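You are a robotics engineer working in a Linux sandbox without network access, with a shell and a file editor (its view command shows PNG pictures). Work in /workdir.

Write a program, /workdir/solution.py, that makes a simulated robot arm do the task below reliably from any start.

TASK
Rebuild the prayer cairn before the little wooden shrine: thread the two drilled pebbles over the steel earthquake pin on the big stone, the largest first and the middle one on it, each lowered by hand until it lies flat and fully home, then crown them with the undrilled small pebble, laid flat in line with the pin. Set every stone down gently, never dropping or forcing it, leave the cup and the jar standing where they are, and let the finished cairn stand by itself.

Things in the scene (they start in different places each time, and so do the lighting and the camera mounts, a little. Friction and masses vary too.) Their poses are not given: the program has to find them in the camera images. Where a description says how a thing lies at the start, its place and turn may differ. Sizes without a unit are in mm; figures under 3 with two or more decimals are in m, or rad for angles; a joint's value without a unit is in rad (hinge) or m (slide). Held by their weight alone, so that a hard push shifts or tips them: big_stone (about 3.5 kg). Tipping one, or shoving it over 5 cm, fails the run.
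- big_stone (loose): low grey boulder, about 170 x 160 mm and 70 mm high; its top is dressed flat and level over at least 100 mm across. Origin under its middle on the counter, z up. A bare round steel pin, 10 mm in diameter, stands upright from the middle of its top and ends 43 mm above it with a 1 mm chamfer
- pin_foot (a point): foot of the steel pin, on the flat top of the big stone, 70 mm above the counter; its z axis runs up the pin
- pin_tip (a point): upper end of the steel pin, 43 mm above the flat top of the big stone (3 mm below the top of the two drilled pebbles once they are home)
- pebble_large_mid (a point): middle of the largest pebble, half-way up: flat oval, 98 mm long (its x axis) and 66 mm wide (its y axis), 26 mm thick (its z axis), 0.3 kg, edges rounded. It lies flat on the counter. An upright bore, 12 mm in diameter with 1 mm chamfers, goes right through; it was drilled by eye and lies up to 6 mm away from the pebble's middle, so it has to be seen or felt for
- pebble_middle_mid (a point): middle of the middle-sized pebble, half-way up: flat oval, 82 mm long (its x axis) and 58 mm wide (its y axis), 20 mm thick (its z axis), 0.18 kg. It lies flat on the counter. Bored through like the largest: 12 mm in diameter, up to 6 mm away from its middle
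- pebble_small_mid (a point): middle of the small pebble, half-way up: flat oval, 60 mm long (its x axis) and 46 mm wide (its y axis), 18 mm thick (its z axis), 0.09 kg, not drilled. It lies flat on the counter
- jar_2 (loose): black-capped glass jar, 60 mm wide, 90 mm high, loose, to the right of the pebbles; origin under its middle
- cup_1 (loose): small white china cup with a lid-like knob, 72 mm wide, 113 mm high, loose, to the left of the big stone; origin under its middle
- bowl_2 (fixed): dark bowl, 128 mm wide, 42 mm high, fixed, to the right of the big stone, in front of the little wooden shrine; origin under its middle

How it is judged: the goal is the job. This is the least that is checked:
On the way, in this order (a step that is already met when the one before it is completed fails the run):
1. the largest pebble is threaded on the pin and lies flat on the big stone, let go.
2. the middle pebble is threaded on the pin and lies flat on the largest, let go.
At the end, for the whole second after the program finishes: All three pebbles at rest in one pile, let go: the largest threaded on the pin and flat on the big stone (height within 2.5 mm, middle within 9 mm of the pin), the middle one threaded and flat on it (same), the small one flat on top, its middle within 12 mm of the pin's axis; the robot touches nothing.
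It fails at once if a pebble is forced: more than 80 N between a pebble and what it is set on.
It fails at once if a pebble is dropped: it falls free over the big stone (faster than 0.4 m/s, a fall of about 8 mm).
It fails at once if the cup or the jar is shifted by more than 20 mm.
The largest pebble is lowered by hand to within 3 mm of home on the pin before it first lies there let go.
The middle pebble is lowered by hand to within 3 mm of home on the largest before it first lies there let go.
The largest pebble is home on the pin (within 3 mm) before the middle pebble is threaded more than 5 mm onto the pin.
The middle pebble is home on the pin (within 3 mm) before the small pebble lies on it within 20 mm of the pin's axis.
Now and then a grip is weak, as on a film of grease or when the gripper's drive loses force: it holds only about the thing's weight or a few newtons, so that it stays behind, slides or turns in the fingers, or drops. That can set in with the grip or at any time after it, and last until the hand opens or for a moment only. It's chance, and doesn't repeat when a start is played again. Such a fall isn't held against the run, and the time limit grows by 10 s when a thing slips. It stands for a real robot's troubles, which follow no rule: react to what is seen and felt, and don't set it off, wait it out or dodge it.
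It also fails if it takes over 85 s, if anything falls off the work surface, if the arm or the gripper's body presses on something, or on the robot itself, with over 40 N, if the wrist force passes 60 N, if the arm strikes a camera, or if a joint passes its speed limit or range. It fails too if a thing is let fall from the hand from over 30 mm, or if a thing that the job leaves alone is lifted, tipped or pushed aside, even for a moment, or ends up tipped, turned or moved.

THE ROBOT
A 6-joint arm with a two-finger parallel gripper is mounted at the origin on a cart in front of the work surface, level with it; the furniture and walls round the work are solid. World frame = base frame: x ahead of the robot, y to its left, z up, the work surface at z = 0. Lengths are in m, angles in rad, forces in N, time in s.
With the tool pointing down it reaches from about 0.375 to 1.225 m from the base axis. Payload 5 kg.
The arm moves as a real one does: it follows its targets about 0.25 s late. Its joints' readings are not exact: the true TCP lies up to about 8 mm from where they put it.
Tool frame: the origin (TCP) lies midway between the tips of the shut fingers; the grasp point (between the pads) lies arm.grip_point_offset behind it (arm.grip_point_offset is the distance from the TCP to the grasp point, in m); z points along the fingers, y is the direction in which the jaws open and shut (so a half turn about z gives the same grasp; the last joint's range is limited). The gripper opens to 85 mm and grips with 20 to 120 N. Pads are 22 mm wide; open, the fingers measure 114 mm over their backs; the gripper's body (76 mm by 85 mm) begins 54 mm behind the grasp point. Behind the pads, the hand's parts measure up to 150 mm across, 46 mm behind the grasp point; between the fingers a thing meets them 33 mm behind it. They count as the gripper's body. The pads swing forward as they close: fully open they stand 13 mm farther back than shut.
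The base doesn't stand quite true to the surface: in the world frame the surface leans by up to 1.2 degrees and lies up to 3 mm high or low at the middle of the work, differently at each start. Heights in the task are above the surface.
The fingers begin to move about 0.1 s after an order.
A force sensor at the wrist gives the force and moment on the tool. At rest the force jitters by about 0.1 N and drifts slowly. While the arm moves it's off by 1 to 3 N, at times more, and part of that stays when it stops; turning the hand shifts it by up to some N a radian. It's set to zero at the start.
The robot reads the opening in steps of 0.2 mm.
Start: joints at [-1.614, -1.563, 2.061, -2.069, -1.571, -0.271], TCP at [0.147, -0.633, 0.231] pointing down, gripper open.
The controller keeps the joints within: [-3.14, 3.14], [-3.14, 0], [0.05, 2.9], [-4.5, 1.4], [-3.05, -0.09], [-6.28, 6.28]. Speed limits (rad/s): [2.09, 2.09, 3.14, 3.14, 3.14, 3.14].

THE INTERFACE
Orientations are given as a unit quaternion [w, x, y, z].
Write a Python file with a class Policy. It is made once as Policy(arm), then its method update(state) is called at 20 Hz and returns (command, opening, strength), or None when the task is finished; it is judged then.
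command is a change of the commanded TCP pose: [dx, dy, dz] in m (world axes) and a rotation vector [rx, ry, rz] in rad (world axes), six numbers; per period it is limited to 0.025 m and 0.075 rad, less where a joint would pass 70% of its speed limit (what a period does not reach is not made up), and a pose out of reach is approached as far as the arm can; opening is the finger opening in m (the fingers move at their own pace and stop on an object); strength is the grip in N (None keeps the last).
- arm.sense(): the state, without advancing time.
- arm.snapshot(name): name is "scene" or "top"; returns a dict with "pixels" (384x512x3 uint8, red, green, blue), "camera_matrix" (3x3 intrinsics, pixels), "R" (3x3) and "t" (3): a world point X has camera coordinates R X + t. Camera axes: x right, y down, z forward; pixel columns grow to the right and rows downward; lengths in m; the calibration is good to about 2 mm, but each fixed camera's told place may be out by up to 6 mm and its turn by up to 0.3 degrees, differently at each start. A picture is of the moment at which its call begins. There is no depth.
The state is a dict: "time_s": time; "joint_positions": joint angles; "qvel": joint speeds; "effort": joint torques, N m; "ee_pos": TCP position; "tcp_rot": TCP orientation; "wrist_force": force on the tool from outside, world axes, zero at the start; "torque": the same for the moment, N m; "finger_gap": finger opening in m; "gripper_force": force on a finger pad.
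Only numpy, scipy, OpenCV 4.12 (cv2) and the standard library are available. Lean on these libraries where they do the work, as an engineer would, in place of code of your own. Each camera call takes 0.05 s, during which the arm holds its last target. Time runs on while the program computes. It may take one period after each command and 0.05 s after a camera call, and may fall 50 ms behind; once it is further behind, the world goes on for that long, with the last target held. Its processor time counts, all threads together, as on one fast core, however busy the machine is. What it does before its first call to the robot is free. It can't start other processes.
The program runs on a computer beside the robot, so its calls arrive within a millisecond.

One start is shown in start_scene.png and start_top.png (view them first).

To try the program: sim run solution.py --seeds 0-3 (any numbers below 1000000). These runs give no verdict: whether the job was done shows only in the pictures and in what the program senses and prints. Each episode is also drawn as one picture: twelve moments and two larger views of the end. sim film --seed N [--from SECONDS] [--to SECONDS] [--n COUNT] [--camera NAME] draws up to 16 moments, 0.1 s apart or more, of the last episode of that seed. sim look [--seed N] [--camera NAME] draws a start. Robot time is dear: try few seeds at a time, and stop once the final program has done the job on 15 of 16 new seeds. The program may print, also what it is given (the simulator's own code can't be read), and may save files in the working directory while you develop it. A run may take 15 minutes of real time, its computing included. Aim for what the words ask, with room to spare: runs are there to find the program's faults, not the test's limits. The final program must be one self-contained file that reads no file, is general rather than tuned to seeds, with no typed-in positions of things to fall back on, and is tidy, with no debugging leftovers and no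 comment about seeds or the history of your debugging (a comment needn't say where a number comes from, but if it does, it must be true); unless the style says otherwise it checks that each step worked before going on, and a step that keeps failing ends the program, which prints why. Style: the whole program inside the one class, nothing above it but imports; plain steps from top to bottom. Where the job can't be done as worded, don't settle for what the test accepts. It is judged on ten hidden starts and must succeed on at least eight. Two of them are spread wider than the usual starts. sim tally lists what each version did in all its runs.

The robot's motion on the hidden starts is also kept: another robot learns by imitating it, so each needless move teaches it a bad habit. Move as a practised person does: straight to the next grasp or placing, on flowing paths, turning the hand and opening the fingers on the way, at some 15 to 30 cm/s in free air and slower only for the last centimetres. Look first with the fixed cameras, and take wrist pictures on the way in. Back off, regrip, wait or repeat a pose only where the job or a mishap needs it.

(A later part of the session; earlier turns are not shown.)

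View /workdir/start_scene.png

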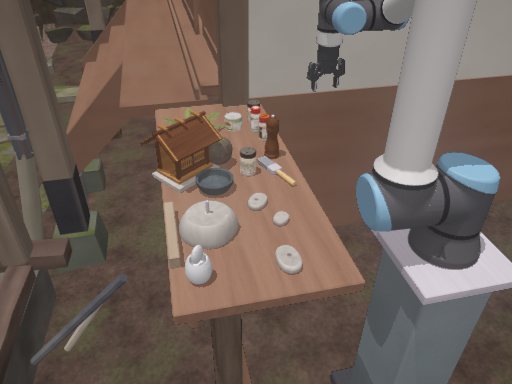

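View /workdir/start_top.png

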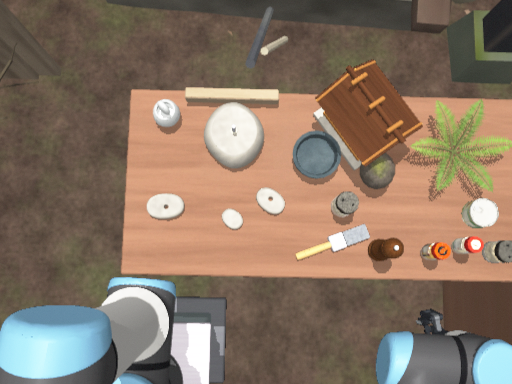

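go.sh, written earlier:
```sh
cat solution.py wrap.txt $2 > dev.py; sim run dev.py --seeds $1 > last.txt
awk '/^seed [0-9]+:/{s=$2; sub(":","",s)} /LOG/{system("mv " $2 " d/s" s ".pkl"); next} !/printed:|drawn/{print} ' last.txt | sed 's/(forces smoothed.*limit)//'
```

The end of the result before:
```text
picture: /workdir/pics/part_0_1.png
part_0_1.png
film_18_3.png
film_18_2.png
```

```bash
cd /workdir; for a in "0 25.8 26.7" "0 16.0 16.8" "2 26.4 27" "3 25.2 25.9" "1 22.2 22.7"; do python3 v7.py $a; echo; done
```

View /workdir/pics/film_18_3.png

```text
25.80 pick/settle [ 371.7 -278.6   16.6] [-0.   0.  -7.7] [-4.3 -1.5 -0.4] [-4.  11.2  3. ] 60.9 0
25.85 pick/settle [ 371.7 -278.6   14.6] [ 0.   0.  -5.6] [-4.  -1.6 -0.1] [-3.9 12.9  2.7] 60.9 0
25.90 pick/settle [ 371.7 -278.6   13. ] [ 0.   0.  -4.1] [-4.  -1.3 -0.4] [-4.9 12.6  2.3] 60.9 0
25.95 pick/settle [ 371.7 -278.6   11.7] [ 0.  -0.  -2.8] [-3.7 -1.4  0.2] [-3.8 11.9  3.2] 60.9 0
26.00 pick/settle [ 371.7 -278.5   10.8] [ 0.  -0.  -1.9] [-3.9 -1.4  0.2] [-4.3 12.6  1.9] 60.9 0
26.05 pick/settle [ 371.7 -278.5   10.2] [ 0.  -0.  -1.3] [-4.  -1.4  0.3] [-3.4 12.   2.3] 60.9 0
26.10 pick/hold [ 371.7 -278.5    9.8] [ 0.  -0.  -0.9] [-3.8 -1.5  0.5] [-4.  11.8  2.6] 60.9 0
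26.15 pick/hold [ 371.7 -278.5    9.5] [ 0.  -0.  -0.6] [-3.8 -1.6  0.1] [-4.4 12.5  3.3] 60.9 0
26.20 pick/hold [ 371.7 -278.6    9.3] [ 0.  -0.  -0.4] [-4.1 -1.6  0. ] [-4.2 12.   2.1] 60.9 0
26.25 pick/hold [ 371.7 -278.6    9.2] [ 0.  -0.  -0.3] [-3.8 -1.5  0. ] [-5.7 12.   3.5] 55.2 0
26.30 pick/hold [ 371.7 -278.6    9.1] [ 0.   0.  -0.2] [-4.  -1.9 -0. ] [-11.7  15.5   2.3] 47.7 0
26.35 pick/hold [ 371.9 -278.9    9.3] [-0.2  0.3 -0.4] [-6.9  3.5 26. ] [162.6 102.4   4.4] 43.1 47
26.40 pick/hold [ 372.1 -279.1    9.5] [-0.3  0.5 -0.5] [-6.7  2.8 18.3] [123.8  83.1   3.1] 43.1 48
26.45 carry/travel/move [ 372.1 -279.1    9.5] [-0.3  0.5  1. ] [-6.9  3.1 19.1] [134.3  90.3   4. ] 43.1 48
26.50 carry/travel/move [ 372.1 -279.1    9.5] [-0.3  0.5  4.2] [-7.1  3.3 19.9] [139.4  95.2   3.5] 43.1 48
26.55 carry/travel/move [ 372.1 -279.1    9.5] [-0.3  0.5  8.8] [-5.4  1.2 13.8] [82.  49.6  2.5] 43.1 49
26.60 carry/travel/move [ 372.  -278.9    9.7] [-0.2  0.3 14.9] [-4.3 -1.6 -1.3] [-5.4 13.7  3.3] 42.9 51
26.65 carry/travel/move [ 371.7 -278.6   10.5] [ 0. -0. 22.] [-4.1 -1.3 -1.7] [-2.1 14.2  2.6] 42.9 51
26.70 carry/travel/move [ 371.6 -278.4   12.3] [ 0.1 -0.1 29.6] [-4.2 -1.1 -1.9] [-3.8 13.3  3.1] 42.9 51

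16.00 pick/settle [490.5 -96.8  12.3] [-0.   0.  -4.6] [-2.5 -0.  -0. ] [1.4 6.4 1. ] 73.0 0
16.05 pick/settle [490.4 -96.8  10.9] [ 0.  -0.  -3.2] [-2.5 -0.4 -0.2] [1.1 6.7 1. ] 73.0 0
16.10 pick/settle [490.4 -96.8   9.9] [ 0.  -0.  -2.2] [-2.2 -0.  -0.1] [0.9 7.1 2.1] 73.0 0
16.15 pick/settle [490.4 -96.8   9.2] [ 0.  -0.  -1.5] [-2.4 -0.1 -0.3] [0.9 6.7 1.6] 73.0 0
16.20 pick/hold [490.4 -96.8   8.7] [ 0. -0. -1.] [-2.4 -0.3 -0.3] [0.9 5.5 1.2] 73.0 0
16.25 pick/hold [490.4 -96.8   8.4] [ 0.  -0.  -0.7] [-2.4 -0.3  0. ] [0.9 6.1 1. ] 73.0 0
16.30 pick/hold [490.4 -96.8   8.2] [ 0.  -0.  -0.4] [-2.4 -0.3 -0.1] [1.6 7.2 0.9] 73.0 0
16.35 pick/hold [490.4 -96.8   8. ] [ 0.  -0.  -0.3] [-2.6 -0.2  0.1] [1.2 6.8 1.1] 67.3 0
16.40 pick/hold [490.4 -96.8   7.9] [ 0.  -0.  -0.2] [-2.8 -0.3  0.1] [1.2 7.5 1.9] 60.1 0
16.45 pick/hold [490.8 -97.    8.2] [-0.3  0.2 -0.5] [-6.1  2.2 19.5] [ 88.5 109.2   0.1] 55.9 49
16.50 pick/hold [490.9 -97.1   8.2] [-0.5  0.3 -0.5] [-6.3  1.7 15.8] [ 62.9 112.5   1. ] 55.9 50
16.55 carry/travel/move [490.9 -97.1   8.2] [-0.5  0.3  1.1] [-6.8  2.1 17. ] [ 69.7 126.7   0.4] 55.9 50
16.60 carry/travel/move [490.9 -97.1   8.2] [-0.5  0.3  4.2] [-7.1  2.  17.7] [ 73.8 134.5   0.2] 55.9 50
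16.65 carry/travel/move [490.9 -97.1   8.3] [-0.5  0.3  8.9] [-4.6  0.9 11.8] [39.1 61.5  1.4] 55.9 50
16.70 carry/travel/move [490.8 -97.    8.5] [-0.3  0.2 15. ] [-2.3 -0.1 -2. ] [1.2 3.3 1.4] 55.7 53
16.75 carry/travel/move [490.4 -96.8   9.2] [ 0.1 -0.  22.2] [-2.7  0.2 -2.6] [3.6 8.8 0.8] 55.7 53
16.80 carry/travel/move [490.3 -96.7  11. ] [ 0.2 -0.1 29.9] [-2.2 -0.  -2.8] [1.1 6.1 0.4] 55.7 53

26.40 pick/settle [489.5 -66.    9.2] [ 0.  -0.  -1.3] [-0.2  0.3 -0.2] [ 1.6 -2.4 -0.9] 60.9 0
26.45 pick/hold [489.5 -66.    8.8] [ 0.  -0.  -0.9] [-0.1  0.1 -0.2] [ 1.  -1.7 -1. ] 60.9 0
26.50 pick/hold [489.5 -66.    8.5] [ 0.  -0.  -0.6] [-0.1  0.3 -0.2] [ 2.7 -1.3 -1. ] 60.9 0
26.55 pick/hold [489.5 -66.    8.3] [ 0.  -0.  -0.4] [-0.1 -0.  -0.3] [ 2.2 -1.8  0.2] 60.9 0
26.60 pick/hold [489.5 -66.    8.2] [ 0.  -0.  -0.3] [-0.1 -0.  -0.3] [ 1.1 -2.3 -0.6] 55.2 0
26.65 pick/hold [489.5 -66.    8.1] [ 0.  -0.  -0.2] [0.2 0.2 0.6] [ 26.3 -30.2   1. ] 47.7 1
26.70 pick/hold [489.9 -66.2   8.3] [-0.3  0.2 -0.4] [-4.8  3.2 22.7] [ 82.4 144.8  -0.7] 43.1 48
26.75 pick/hold [490.1 -66.3   8.4] [-0.5  0.2 -0.5] [-3.8  2.2 16.4] [ 58.9 109.7  -1.6] 43.1 49
26.80 carry/travel/move [490.1 -66.3   8.4] [-0.5  0.2  1.1] [-4.2  2.5 17.1] [ 62.2 118.2  -0.7] 43.1 49
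26.85 carry/travel/move [490.1 -66.3   8.4] [-0.5  0.3  4.2] [-4.1  2.4 17.7] [ 64.3 125.3  -2.1] 43.1 49
26.90 carry/travel/move [490.1 -66.3   8.5] [-0.5  0.2  8.9] [-2.   1.4 12.1] [35.8 58.8 -0.3] 43.1 49
26.95 carry/travel/move [489.9 -66.2   8.7] [-0.3  0.2 15. ] [-0.2 -0.2 -1.4] [ 2.2 -2.6  1.2] 42.9 51
27.00 carry/travel/move [489.5 -66.    9.4] [ 0.  -0.  22.1] [-0.5  0.4 -1.9] [ 3.3  1.2 -0.9] 42.9 51

25.20 pick/settle [ 488.8 -122.     7.8] [ 0.  -0.  -1.8] [-0.3  0.2 -0.2] [ 2.6 -1.3 -0.9] 60.9 0
25.25 pick/settle [ 488.8 -122.     7.2] [ 0.  -0.  -1.2] [ 0.1  0.3 -0.5] [ 1.9 -1.5  0.5] 60.9 0
25.30 pick/hold [ 488.8 -122.     6.8] [ 0.  -0.  -0.8] [-0.1  0.1 -0.3] [ 1.8 -2.5  1. ] 60.9 0
25.35 pick/hold [ 488.8 -122.     6.5] [ 0.  -0.  -0.6] [-0.1 -0.1 -0.4] [ 1.3 -1.7  0.6] 60.9 0
25.40 pick/hold [ 488.8 -122.     6.3] [ 0.  -0.  -0.4] [-0.1  0.  -0.3] [ 1.3 -2.  -0.5] 60.9 0
25.45 pick/hold [ 488.8 -122.     6.2] [ 0.  -0.  -0.2] [-0.1  0.  -0.4] [ 2.2 -2.   0.1] 55.2 0
25.50 pick/hold [ 488.8 -122.     6.1] [-0.  -0.  -0.2] [-0.3 -0.2 -0.5] [0.2 1.3 0.6] 47.7 0
25.55 pick/hold [ 489.1 -122.2    6.4] [-0.3  0.2 -0.4] [-4.3  3.9 22.8] [108.2 134.9  -1.3] 43.1 48
25.60 pick/hold [ 489.3 -122.3    6.5] [-0.5  0.3 -0.5] [-3.8  3.  16.4] [ 83.7 106.8  -1.9] 43.1 49
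25.65 carry/travel/move [ 489.3 -122.3    6.5] [-0.5  0.3  1.1] [-4.   3.1 17.1] [ 86.2 113.2  -1.1] 43.1 49
25.70 carry/travel/move [ 489.3 -122.3    6.5] [-0.5  0.3  4.3] [-4.2  3.2 17.5] [ 89.1 118.9  -1.9] 43.1 49
25.75 carry/travel/move [ 489.3 -122.3    6.5] [-0.5  0.3  9. ] [-2.   2.1 12. ] [54.7 58.6 -1. ] 43.1 49
25.80 carry/travel/move [ 489.1 -122.2    6.7] [-0.3  0.2 15.2] [-0.   0.1 -1.7] [ 2.5 -2.  -0.9] 42.9 51
25.85 carry/travel/move [ 488.8 -122.     7.5] [ 0.  -0.  22.5] [ 0.2 -0.3 -1.8] [ 3.3 -2.2  0.3] 42.9 51
25.90 carry/travel/move [ 488.7 -121.9    9.3] [ 0.2 -0.1 30.2] [-0.1 -0.3 -1.8] [ 2.1 -1.9 -0.5] 42.9 51

22.20 thread/descend [ 639.5 -156.2  114.9] [ 0.1 -0.1 -1.8] [-2.2  4.5 -1.9] [ 5.5 -0.3  6.4] 55.7 53
22.25 thread/descend [ 639.6 -156.2  114.5] [ 0.1 -0.1 -1.8] [-1.4  4.6 -1. ] [  3.9 -17.4   6.6] 55.7 53
22.30 thread/descend [ 639.7 -156.2  114.3] [ 0.  -0.  -1.9] [-1.3  4.6 -1.3] [  3.8 -21.8   6. ] 56.1 44
22.35 thread/descend [ 639.7 -156.2  113.9] [ 0.  -0.  -1.9] [-1.4  4.4 -0.3] [  1.3 -25.5   6.6] 56.8 21
22.40 thread/descend [ 639.7 -156.3  113.6] [-0.  0. -2.] [-1.1  4.6  0.2] [ -0.7 -37.1   6.5] 56.8 20
22.45 thread/descend [ 639.8 -156.3  113.4] [-0.1  0.  -2.1] [-0.6  4.3  0.7] [ -4.5 -44.    7.6] 57.0 19
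22.50 thread/descend [ 639.9 -156.3  113.1] [-0.2  0.1 -2.1] [-0.6  4.1  1. ] [-11.3 -50.9   6.9] 57.0 19
22.55 thread/descend [ 639.8 -156.3  112.7] [-0.1  0.1 -2.1] [-2.2  4.6 -0.9] [3.2 0.8 6.6] 57.0 16
22.60 thread/descend [ 639.8 -156.3  112.3] [-0.1  0.  -2.1] [ 0.   4.7 -0.8] [ -3.  -67.1   6.9] 55.4 56
22.65 thread/descend [ 639.8 -156.3  111.9] [-0.1  0.  -2.4] [-0.1  4.4 -1. ] [ -4.4 -65.7   7.2] 55.4 56
22.70 thread/descend [ 639.8 -156.3  111.6] [-0.1  0.  -2.8] [ 0.1  4.3 -1. ] [ -3.9 -69.6   6.1] 55.4 56
```

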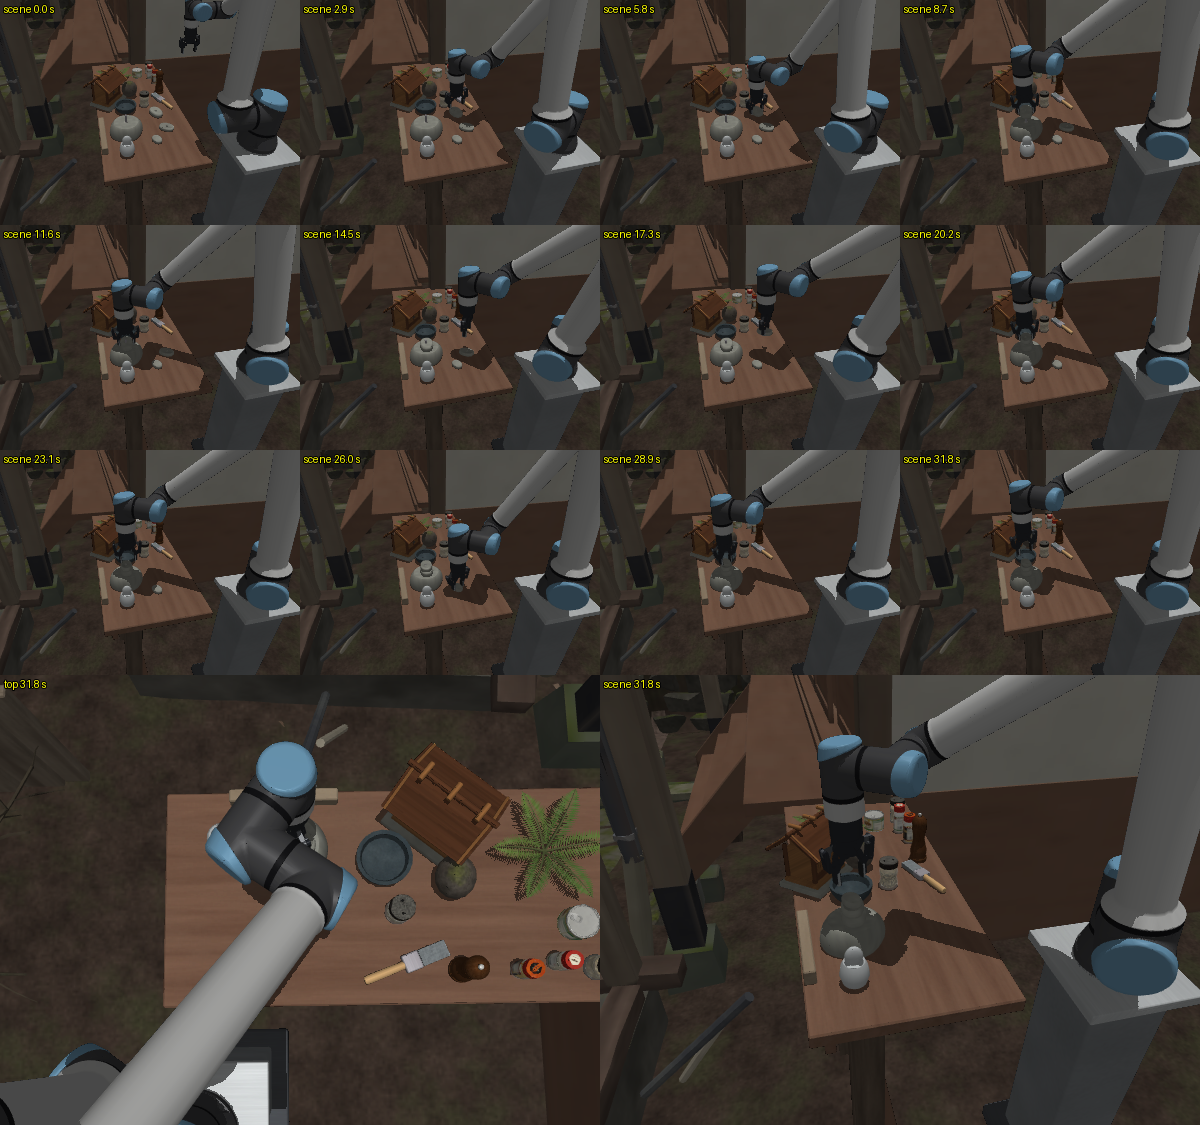

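```bash
cd /workdir; cat > ed.py <<'E'
class Ed:
    def __init__(s,f): s.f=f; s.s=open(f).read()
    def cut(s,a,b,new):
        i=s.s.index(a); j=s.s.index(b,i) if b else len(s.s); s.s=s.s[:i]+new+s.s[j:]; s.w()
    def rep(s,a,b):
        assert a in s.s,a
        s.s=s.s.replace(a,b); s.w()
    def w(s): open(s.f,'w').write(s.s)
E
python3 - <<'E'
from ed import Ed
e=Ed('solution.py'); cut,rep=e.cut,e.rep
rep("        self.sag = 0.0015  # how much lower a held pebble hangs than it seems to\n","")
rep("    FAST, SLOW","    JAW_ROOM = 0.016  # opening beyond a pebble's width\n    SAG = 0.002  # a held pebble hangs this much lower than it lay in the open hand\n    FAST, SLOW")
cut("    def build_cairn","    def survey",'''    def build_cairn(self):
        for pebble in self.survey():
            whereabouts = "loose"
            for _ in range(4):
                try:
                    if whereabouts == "loose":
                        yield from self.pick(pebble)
                        yield from self.carry(pebble)
                        if pebble.drilled:
                            yield from self.thread(pebble)
                    else:
                        yield from self.regrip_in_place(pebble)
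                    yield from self.set_down(pebble)
                    yield from self.let_go(pebble)
                    break
                except self.Mishap as mishap:
                    print(f"The {pebble.name} pebble: {mishap}.")
                    whereabouts = yield from self.recover(pebble)
            else:
                raise self.GiveUp(f"the {pebble.name} pebble could not be placed")
        yield from self.move(self.aim[:3] + 0.05 * self.UP, 0.2)
        yield from self.settle(0.004)
        print("The cairn is built.")

''')
rep('''        for pebble in pebbles:
            self.find_pebble(pebble, top, outlines, self.counter(pebble.mid))
''','''        seat = self.pin_tip - self.PIN_LENGTH * self.UP
        for pebble in pebbles:
            self.find_pebble(pebble, top, outlines, self.counter(pebble.mid))
            pebble.seat, seat = seat, seat + pebble.thickness * self.UP
''')
rep("the {pebble.name} pebble is not to be seen","the {pebble.name} pebble is lost")
cut("    def pick(","    # ------------------------------------------------------------------ motion",'''    def pick(self, pebble):
        """Comes in over the pebble, straddles its width and grips it."""
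        self.opening = pebble.width + self.JAW_ROOM
        yaw = self.nearest_yaw(pebble.yaw)
        pebble.bore, pebble.yaw = self.heading(yaw - pebble.yaw).apply(pebble.bore), yaw
        pebble.hold = None
        floor = pebble.mid[2] - pebble.thickness / 2
        xy = (pebble.mid - self.offset)[:2]
        if np.linalg.norm(xy - self.aim[:2]) > 0.02:
            yield from self.travel(xy, yaw)
        yield from self.move([*xy, 0.10], 0.2, yaw)
        yield from self.sight_hand()

        xy = (pebble.mid - self.offset)[:2]
        touching = floor - self.offset[2] + (self.height_error or 0.0) - self.setback(self.opening)
        yield from self.move([*xy, touching + pebble.thickness + 0.025], 0.18)
        yield from self.move([*xy, touching + pebble.thickness + 0.005], 0.1)
        self.tare()
        if self.height_error is None:  # the pictures leave the height too unsure: feel for the counter once
            blocked = yield from self.descend(touching + 0.009, 0.05)
            if blocked or not (yield from self.descend(touching - 0.013, 0.0045, 2.0)):
                raise self.Mishap("the fingers did not come down on the counter beside it")
            self.height_error = self.contact_height - touching
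            touching = self.contact_height
        height = touching + self.setback(self.opening) - self.setback(pebble.width) + self.TIP_CLEARANCE
        if self.aim[2] < height:
            yield from self.move([*xy, height], 0.08)
        elif (yield from self.descend(height, 0.05)):
            raise self.Mishap("the fingers met something on the way down")
        yield from self.grip(pebble)

        # The jaws centre the pebble across the hand; along the pads it stays where it lay.
        grasped = self.aim[:3] + self.offset
        along = self.heading(-yaw).apply(pebble.mid - grasped)[0]
        pebble.hold = pebble.bore + [along, 0, floor - grasped[2] - self.SAG]
        pebble.grasp_pose = self.aim.copy()

    def grip(self, pebble):
        yield from self.settle(0.0018)
        self.opening = 0.0
        yield from self.hold(0.3)
        if abs(self.state["finger_gap"] - pebble.width + 0.002) > 0.005:
            raise self.Mishap("the fingers did not shut on its width")
        self.held_gap = self.state["finger_gap"]

    def carry(self, pebble):
        """Brings the pebble over the pin, end-on to the scene camera, and lines it up by sight."""
        yaw = self.nearest_yaw(self.facing)
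        goal = self.pin_tip if pebble.drilled else pebble.seat
        yield from self.travel(self.pose_for(pebble, goal, yaw)[:2], yaw)
        yield from self.move(self.pose_for(pebble, goal + 0.022 * self.UP), 0.04)
        yield from self.settle(0.012)
        pebble.view = yield from self.sight_hand()
        self.sight_pebble(pebble)
        yield from self.move(self.pose_for(pebble, goal + 0.005 * self.UP), 0.05)
        self.tare()

    def thread(self, pebble):
        """Feels the bore onto the pin and slides the pebble most of the way down."""
        for probe in ((0, 0), (0, 0.0035), (0, -0.0035), (0.0035, 0), (-0.0035, 0), None):
            entered = self.pose_for(pebble, self.pin_tip)[2] - 0.006
            if not (yield from self.descend(entered, self.FEEL, 7.0, comply=True)):
                break
            if probe is None:
                raise self.Mishap("its bore did not find the pin")
            # Resting on the tip gives the pebble's true height, and with it the depth in the picture.
            pebble.hold[2] = self.pin_tip[2] - self.offset[2] - self.contact_height
            self.sight_pebble(pebble)
            yield from self.move(self.aim[:3] + 0.002 * self.UP, 0.03)
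            yield from self.move(self.pose_for(pebble, self.pin_tip) + np.r_[probe, 0.002], 0.03)
            yield from self.hold(0.2)
        yield from self.descend(self.pose_for(pebble, pebble.seat)[2] + 0.008, self.SLOW, 7.0, comply=True)

    def set_down(self, pebble):
        """Lowers the pebble until it is borne, and checks that it is at its proper height."""
        home = self.pose_for(pebble, pebble.seat)[2]
        borne = yield from self.descend(home - 0.006, self.FEEL, 7.0, comply=True)
        if borne and self.contact_height > home + 0.003:
            # It has slid or canted in the fingers: a loose grip lets it settle flat.
            self.opening = self.held_gap + 0.0015
            yield from self.hold(0.15)
            borne = yield from self.descend(home - 0.001, 0.004, 18.0, comply=True)
        felt = borne and abs(self.contact_height - home) < 0.003
        if not felt and not self.seen_home(pebble):
            raise self.Mishap("it did not come home")

    def let_go(self, pebble):
        self.held_gap = None
        self.opening = pebble.width + self.JAW_ROOM
        yield from self.hold(0.2)

    # ------------------------------------------------------------------ mishaps

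    def recover(self, pebble):
        """Frees the hand and finds the pebble again: "loose", or "in place" if it slid there."""
        self.halt(np.r_[self.target[:2], max(self.target[2], self.tcp[2])])
        self.held_gap = None
        lifted = pebble.hold is not None
        lost_low = lifted and self.tcp[2] < pebble.grasp_pose[2] + 0.04
        yield from self.hold(0.2)
        if lifted and self.state["finger_gap"] > 0.014:
            yield from self.put_back(pebble)
        self.opening = pebble.width + self.JAW_ROOM
        yield from self.hold(0.25)

        if lifted and np.linalg.norm((self.tcp - self.pin_tip)[:2]) < 0.03 and self.seen_home(pebble):
            return "in place"
        if lost_low:
            yield from self.move([*self.aim[:2], max(self.aim[2], 0.10)], 0.2)
            yield from self.settle(0.02)
            if self.seen_at(pebble, pebble.mid, pebble.yaw, 0.009):
                return "loose"
        for spot in ((0.42, -0.42), (0.42, 0.22)):  # to either side, out of the top camera's way
            for command in self.travel(np.array(spot), self.aim[3]):
                yield command
                if self.tcp[2] > 0.12 and round(self.state["time_s"] / self.DT) % 8 == 0:
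                    top = self.picture("top")
                    if self.find_pebble(pebble, top, self.stone_outlines(top)[1], self.counter(pebble.mid)):
                        return "loose"
        raise self.GiveUp(f"the {pebble.name} pebble is lost")

    def put_back(self, pebble):
        """Returns a badly held pebble to where it was picked up."""
        self.opening = 0.0
        *xy, height, yaw = pebble.grasp_pose
        if np.linalg.norm(xy - self.aim[:2]) > 0.02:
            yield from self.move([*self.aim[:2], max(self.aim[2], self.pin_tip[2])], 0.05)
            yield from self.travel(np.array(xy), yaw)
        yield from self.move([*xy, min(self.aim[2], height + 0.04)], 0.15, yaw)
        yield from self.settle(0.01)
        self.tare()
        yield from self.descend(height - 0.002, self.FEEL, 5.0)

    def regrip_in_place(self, pebble):
        """Takes hold of a pebble that has slid into place, so as to seat it by hand."""
        height = self.pose_for(pebble, pebble.seat)[2]
        self.tare()
        blocked = yield from self.descend(height + 0.008, self.SLOW)
        if blocked or (yield from self.descend(height, self.FEEL)):
            raise self.Mishap("the fingers met something on the way down")
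        yield from self.grip(pebble)
        yield from self.move(self.aim[:3] + 0.004 * self.UP, 0.02)
        yield from self.settle(0.002)
        self.tare()

''')
rep('''        command = np.r_[position - self.target, (rot * self.target_rot.inv()).as_rotvec()]
        self.target, self.target_rot = np.array(position), rot
        yield command, self.opening, self.GRIP
''','''        shift, turn = position - self.target, (rot * self.target_rot.inv()).as_rotvec()
        self.target, self.target_rot = np.array(position), rot
        yield np.r_[shift, turn], self.opening, self.GRIP

    def halt(self, position):
        """Drops the move under way and aims at a nearby position at once."""
        self.aims.extend([np.r_[position, np.mean(self.aims, axis=0)[3]]] * self.aims.maxlen)
''')
cut("                stop = np.r_[self.target","                return True",'''                for recoil in (0.002, 0.0):  # the brief recoil offsets the arm's lag
                    self.halt([*self.target[:2], self.contact_height + recoil])
                    yield from self.step(self.aim)
''')
cut("    def travel(","    def tare",'''    def travel(self, xy, yaw):
        """Rises clear of everything and crosses to a place, round the arm's base, turning on the way."""
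        if self.aim[2] < self.TRAVEL_HEIGHT:
            yield from self.move([*self.aim[:2], self.TRAVEL_HEIGHT], 0.2)
        via = (self.aim[:2] + xy) / 2
        via *= max(1.0, 0.42 / np.linalg.norm(via))
        yield from self.move([*via, self.aim[2]], self.FAST, (self.aim[3] + yaw) / 2)
        yield from self.move([*xy, self.TRAVEL_HEIGHT], self.FAST, yaw)

''')
rep("if misfit > 0.007 or oval.fill < 0.985 or not 0.3 < np.linalg.norm(oval.mid) < 1.0:\n                continue\n",
"""if misfit > 0.005 or oval.fill < 0.985 or not 0.3 < np.linalg.norm(oval.mid) < 1.0:
                continue
            if np.median(self.patch(top.pixels[..., 2], outline.mean(axis=0), 6, 1)) < 150:
                continue  # too dark: the jar's cap has much the same outline
""")
cut("    def sight_pebble",None,'''    def sight_pebble(self, pebble):
        """Corrects where the pebble lies in the hand from its view over the pin, taking its height as known."""
        scene = pebble.view
        yaw = self.yaw_of(scene.state)
        guess = scene.state["ee_pos"] + self.offset + self.heading(yaw).apply(pebble.hold - pebble.bore)
        guess += pebble.thickness / 2 * self.UP + self.side_error
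        pixel, contrast = self.fit_outline(scene, pebble, guess, yaw, 4, held=True)
        if contrast > 0.2:
            pebble.hold += self.heading(-yaw).apply(self.cast(scene, pixel, guess[2]) - guess)

    def seen_at(self, pebble, mid, yaw, tolerance, held=False):
        """Whether the scene camera shows the pebble lying flat at a place."""
        scene = self.picture("scene")
        mid = mid + self.side_error
        pixel, contrast = self.fit_outline(scene, pebble, mid, yaw, 5, held)
        return contrast > (0.2 if held else 0.4) and np.linalg.norm(self.cast(scene, pixel, mid[2]) - mid) < tolerance

    def seen_home(self, pebble):
        mid = pebble.seat + pebble.thickness / 2 * self.UP - self.heading(self.aim[3]).apply(pebble.bore)
        return self.seen_at(pebble, mid, self.aim[3], 0.005 if pebble.drilled else 0.008, held=True)
''')
e=Ed('wrap.txt')
e.cut("    def sight_pebble",None,'''    def sight_pebble(s, p):
        h = p.hold.copy(); r = super().sight_pebble(p); s._p('  corr', s.heading(s.aim[3]).apply(p.hold - h) * 1e3, 'hold z %.1f c %.2f' % (p.hold[2] * 1e3, s._r[1]), 'yaws %.3f %.3f q %.3f %.3f' % (p.yaw, s.aim[3], s._q, s.state['joint_positions'][0])); s._xy = s.pose_for(p, s.pin_tip); return r
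    def grip(s, p):
        s._q = s.state['joint_positions'][0]; yield from super().grip(p)
    def set_down(s, p):
        yield from super().set_down(p); ok = s.seen_home(p)
        s._p('  home err %.1f' % ((s.contact_height - s.pose_for(p, p.seat)[2]) * 1e3), 'complied', (s.aim[:2] - s._xy[:2]) * 1e3, 'seen', ok, s._d, '%.2f' % s._r[1])
    def recover(s, p):
        s._p('RECOVER', s.tcp * 1e3, '%.1f' % (s.state['finger_gap'] * 1e3)); r = yield from super().recover(p); s._p('->', r); return r
    def fit_outline(s, v, p, mid, yaw, reach, held=False):
        s._r = r = super().fit_outline(v, p, mid, yaw, reach, held); s._d = (s.cast(v, r[0], mid[2]) - mid)[:2] * 1e3
        pickle.dump(('FIT', (p.length, p.width, p.thickness), (mid, yaw, r, held, s.state['time_s']), vars(v)), s._f); return r
''')
e.rep("'off', s.offset * 1e3, ","")
E
python3 v10.py | cut -c1-100; bash go.sh 4-11; python3 pk.py 4 5 6 7 8 9 10 11;  python3 v11.py 4 5 6 7 8 9 10 11
```

View /workdir/z.png

```text
d/g0_879.pkl [-12.6  -2.1   0. ] [-1.4 11.1  2.9] [ 646.3 -219.2  112.5] 112.9 [0.73, 0.75, 0.76] [a
d/g1_880.pkl [10.7  1.4  0. ] [-13.3   8.1   7.7] [ 634.8 -151.7  110.9] 112.8 [0.74, 0.77, 0.78] [a
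d/g2_882.pkl [-2.8 16.6  0. ] [ 3.7 30.6  5.5] [ 636.8 -215.2  114.1] 112.8 [0.76, 0.77, 0.79] [arra
d/g3_883.pkl [4.2 7.9 0. ] [ 24.3   6.8 -10.4] [ 625.7 -225.6  116.6] 113.3 [0.77, 0.78, 0.77] [arra
d/g4_921.pkl [ 3.3 -2.5  0. ] [-10.9   1.7   5.7] [ 641.4 -212.6  111.3] 112.9 [0.74, 0.78, 0.78] [a
d/g5_918.pkl [ 6.7 -3.5  0. ] [ 0.8 14.3  2.5] [ 644.  -172.8  113.6] 113.0 [0.81, 0.8, 0.84] [array
d/g6_915.pkl [  3.3 -11.5   0. ] [-16.8  -7.    6.2] [ 644.5 -195.8  109.7] 113.0 [0.75, 0.79, 0.79]
d/g7_924.pkl [-7.   3.5  0. ] [16.1 17.5 -5.2] [ 642.1 -164.   115.4] 113.2 [0.78, 0.8, 0.8] [array(
seed 4: stopped at 85.00 s: out of time (85.0 s, 0.06 s of it while the program computed)
  peaks : {'wrist_N': 24.3, 'joint_speed': 0.43}
    0.0 shift [  3.4 -11.3   0. ] plane [-15.   -7.4   5.2] pin [ 644.5 -195.8  109.9] [ 0. -0.  0.]
    5.9 picked largest herr 6.4 gap 64.2 hold [ 3.1 -3.  -6.2]
    8.4   corr [-2.3 -6.7  0. ] hold z -6.2 c 0.58 yaws -0.221 -1.694 q -0.660 -0.547
    The largest pebble: it did not come home.
    20.8 RECOVER [ 658.2 -186.4   77.8] 65.8
    32.4 -> loose
    35.8 picked largest herr 6.4 gap 64.2 hold [ 3.6 -2.9 -6.2]
    38.2   corr [-2.2 -5.7  0. ] hold z -6.2 c 0.58 yaws -0.208 -1.694 q -0.656 -0.546
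    The largest pebble: it did not come home.
    51.1 RECOVER [ 657.7 -187.3   77.6] 65.8
    62.8 -> loose
    66.1 picked largest herr 6.4 gap 64.2 hold [ 3.  -2.6 -6.2]
    68.5   corr [-1.8 -6.8 -0. ] hold z -6.2 c 0.57 yaws -0.191 -1.694 q -0.651 -0.547
    70.5   corr [ 0.7  4.  -0. ] hold z -3.6 c 0.58 yaws -0.191 -1.694 q -0.651 -0.532
    74.8   home err 0.6 complied [ 1.3 -0. ] seen False [ -0.5 -14.8] 0.55
    78.8 picked middle herr 6.4 gap 55.9 hold [ 2.9 -3.  -8.2]
    81.4   corr [-1.3 -0.8 -0. ] hold z -8.2 c 0.47 yaws -2.151 -1.694 q -1.064 -0.554
seed 5: ran (35.65 s, 0.1 s of it while the program computed)
  peaks : {'wrist_N': 24.25, 'joint_speed': 0.41}
    0.0 shift [ 6.7 -3.5  0. ] plane [ 0.8 14.3  2.5] pin [ 644.  -172.8  113.6] [ 0.1 -0.1  0. ]
    6.2 picked largest herr 3.9 gap 64.2 hold [ 3.9 -3.5 -3.7]
    8.2   corr [-2.4 -4.3  0. ] hold z -3.7 c 0.77 yaws -0.971 -1.682 q -0.752 -0.519
    10.2   corr [0.6 3.7 0. ] hold z -0.8 c 0.77 yaws -0.971 -1.682 q -0.752 -0.504
    14.6   home err 0.6 complied [0. 0.] seen True [-0.5  0.1] 0.64
    17.9 picked middle herr 3.9 gap 55.9 hold [ 3.  -2.7 -5.7]
    19.8   corr [-2.4 -1.4  0. ] hold z -5.7 c 0.69 yaws -2.022 -1.682 q -0.530 -0.514
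    25.8   home err 13.4 complied [ 0.  -1.7] seen True [ 0.3 -2. ] 0.56
    29.4 picked small herr 3.9 gap 43.1 hold [ 0.  0. -8.]
    31.6   corr [-1.6  0.4 -0. ] hold z -8.0 c 0.59 yaws -2.631 -1.682 q -0.947 -0.527
    33.4   home err -0.7 complied [-0.  0.] seen True [0.3 1.8] 0.58
    The cairn is built.
seed 6: ran (34.62 s, 0.12 s of it while the program computed)
  peaks : {'wrist_N': 25.64, 'joint_speed': 0.54}
    0.0 shift [ 3.3 -2.5  0. ] plane [-10.9   1.7   5.7] pin [ 641.4 -212.6  111.3] [ 0. -0.  0.]
    6.2 picked largest herr 4.6 gap 64.2 hold [-2.5  3.3 -4.4]
    8.5   corr [-1. -5.  0.] hold z -4.4 c 0.65 yaws -0.496 -1.705 q -0.703 -0.583
    10.4   corr [ 0.6  3.  -0. ] hold z -2.6 c 0.66 yaws -0.496 -1.705 q -0.703 -0.574
    14.7   home err 0.6 complied [ 0.8 -0. ] seen True [-0.4  1.1] 0.55
    18.5 picked middle herr 4.6 gap 55.9 hold [-2.1  3.1 -6.4]
    20.9   corr [-1.1 -2.8 -0. ] hold z -6.4 c 0.58 yaws -0.293 -1.705 q -0.992 -0.586
    24.8   home err -0.6 complied [ 0. -1.] seen True [0.2 1. ] 0.56
    28.3 picked small herr 4.6 gap 43.1 hold [ 0.   0.  -8.7]
    30.6   corr [-1.3 -0.7 -0. ] hold z -8.7 c 0.43 yaws -1.881 -1.705 q -0.292 -0.571
    32.3   home err -1.0 complied [-0.  0.] seen True [0.9 1.8] 0.49
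    The cairn is built.
seed 7: ran (33.71 s, 0.11 s of it while the program computed)
  peaks : {'wrist_N': 19.23, 'joint_speed': 0.33}
    0.0 shift [-7.   3.5  0. ] plane [16.1 17.5 -5.2] pin [ 642.1 -164.   115.4] [ 0.3 -0.2  0. ]
    6.2 picked largest herr 3.0 gap 64.2 hold [-2.6  2.4 -2.8]
    8.5   corr [-1.4 -5.2  0. ] hold z -2.8 c 0.65 yaws -0.974 -1.672 q -0.960 -0.526
    10.6   corr [ 0.8  4.5 -0. ] hold z 0.3 c 0.66 yaws -0.974 -1.672 q -0.960 -0.510
    15.0   home err 0.3 complied [0. 0.] seen True [-0.3  1.9] 0.56
    18.4 picked middle herr 3.0 gap 55.9 hold [ 2.9 -3.  -4.8]
    20.3   corr [-0.9 -2.6 -0. ] hold z -4.8 c 0.44 yaws -2.234 -1.672 q -0.765 -0.515
    24.3   home err -1.4 complied [ 0.2 -1.4] seen True [-0.3  1.9] 0.43
    27.5 picked small herr 3.0 gap 43.1 hold [ 0.   0.  -7.1]
    29.4   corr [-10.6 -14.8   0. ] hold z -7.1 c 0.30 yaws -1.217 -1.672 q -0.383 -0.510
    31.4   home err -1.3 complied [-0.  0.] seen False [12.2 13.2] 0.44
    The cairn is built.
seed 8: ran (1.4 s)
  peaks : {'wrist_N': 0.03, 'joint_speed': 0.0}
    Stopped: the pin is not to be seen
seed 9: ran (35.36 s, 0.06 s of it while the program computed)
  peaks : {'wrist_N': 21.64, 'joint_speed': 0.51}
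    0.0 shift [-8.4  7.9  0. ] plane [-7.3  0.7  3.8] pin [ 654.8 -213.   111.8] [-0.9  0.7  0. ]
    7.6 picked largest herr 0.1 gap 64.2 hold [ 3.1 -2.9  0.2]
    10.0   corr [-2.8 -0.4  0. ] hold z 0.2 c 0.62 yaws -1.840 -1.680 q -0.495 -0.569
    15.0   home err -1.4 complied [0. 0.] seen True [1.  2.8] 0.54
    18.8 picked middle herr 0.1 gap 55.9 hold [-3.2  3.4 -1.8]
    21.1   corr [-2.2  0.5 -0. ] hold z -1.8 c 0.60 yaws -2.326 -1.680 q -0.990 -0.589
    25.1   home err -1.3 complied [0.4 0. ] seen True [1.  2.9] 0.58
    28.8 picked small herr 0.1 gap 43.1 hold [ 0.   0.  -4.1]
    31.2   corr [-3.1 -4.6  0. ] hold z -4.1 c 0.48 yaws -0.335 -1.680 q -1.006 -0.586
    33.1   home err -1.7 complied [0. 0.] seen True [0.4 3. ] 0.48
    The cairn is built.
seed 10: ran (34.7 s, 0.05 s of it while the program computed)
  peaks : {'wrist_N': 22.25, 'joint_speed': 0.46}
    0.0 shift [-2.1  1.1  0. ] plane [-4.7  5.3  3.5] pin [ 635.9 -194.4  112.9] [ 0. -0.  0.]
    6.4 picked largest herr 1.7 gap 64.2 hold [ 3.3 -2.9 -1.5]
    8.5   corr [-2.5 -2.6  0. ] hold z -1.5 c 0.63 yaws -1.665 -1.688 q -0.887 -0.559
    13.6   home err -1.8 complied [ 0.3 -1.5] seen True [-0.3  2. ] 0.40
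    17.1 picked middle herr 1.7 gap 55.9 hold [ 3.  -3.6 -3.5]
    19.2   corr [-3.2 -3.5  0. ] hold z -3.5 c 0.53 yaws -1.184 -1.688 q -0.674 -0.554
    24.9   home err 11.7 complied [-0.2 -1.3] seen True [-0.4 -2.8] 0.39
    28.4 picked small herr 1.7 gap 43.1 hold [ 0.   0.  -5.8]
    30.5   corr [-2.5  3.2  0. ] hold z -5.8 c 0.42 yaws -2.850 -1.688 q -0.412 -0.554
    32.4   home err -2.1 complied [0. 0.] seen True [0.9 2.8] 0.36
    The cairn is built.
seed 11: ran (1.4 s)
  peaks : {'wrist_N': 0.03, 'joint_speed': 0.0}
    Stopped: the pin is not to be seen
8 run
4 pick/grip/hold@5.9:27 carry/travel/move@5.9:12 pick/grip/hold@35.7:32 carry/travel/move@35.8:24 set_down/hold@41.0:9 recover/put_back/descend@60.3:12 pick/grip/hold@66.0:32 carry/travel/move@66.1:25 set_down/descend@74.7:12 let_go/hold@74.8:10 pick/grip/hold@78.7:17 carry/travel/move@78.8:17
5 pick/grip/hold@6.2:26 carry/travel/move@6.2:11 thread/descend@10.2:10 set_down/descend@14.5:17 let_go/hold@14.6:15 pick/grip/hold@17.8:30 carry/travel/move@17.9:24 pick/grip/hold@29.3:29 carry/travel/move@29.4:19 set_down/descend@33.3:16 let_go/hold@33.4:8
6 pick/grip/hold@6.2:31 carry/travel/move@6.2:15 thread/descend@10.3:9 set_down/descend@14.6:16 let_go/hold@14.7:13 pick/grip/hold@18.5:36 carry/travel/move@18.6:27 set_down/descend@24.7:16 let_go/hold@24.8:13 pick/grip/hold@28.3:25 carry/travel/move@28.4:19 set_down/descend@32.3:18 let_go/hold@32.3:15
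7 pick/grip/hold@6.1:22 carry/travel/move@6.2:9 thread/descend@10.6:10 set_down/descend@15.0:14 let_go/hold@15.0:11 pick/grip/hold@18.3:18 carry/travel/move@18.4:16 set_down/descend@24.3:16 let_go/hold@24.3:13 pick/grip/hold@27.5:23 carry/travel/move@27.6:16 set_down/descend@31.3:16 let_go/hold@31.4:13
8
9 pick/grip/hold@7.5:31 carry/travel/move@7.6:15 set_down/descend@15.0:14 let_go/hold@15.0:12 pick/grip/hold@18.8:27 carry/travel/move@18.9:22 set_down/descend@25.1:14 let_go/hold@25.1:12 pick/grip/hold@28.8:17 carry/travel/move@28.9:14 set_down/descend@33.0:13 let_go/hold@33.1:11
10 pick/grip/hold@6.3:23 carry/travel/move@6.4:11 set_down/descend@13.6:14 let_go/hold@13.6:11 pick/grip/hold@17.1:29 carry/travel/move@17.1:23 set_down/hold@21.6:9 pick/grip/hold@28.4:24 carry/travel/move@28.4:17 set_down/descend@32.4:15 let_go/hold@32.4:12
11
```

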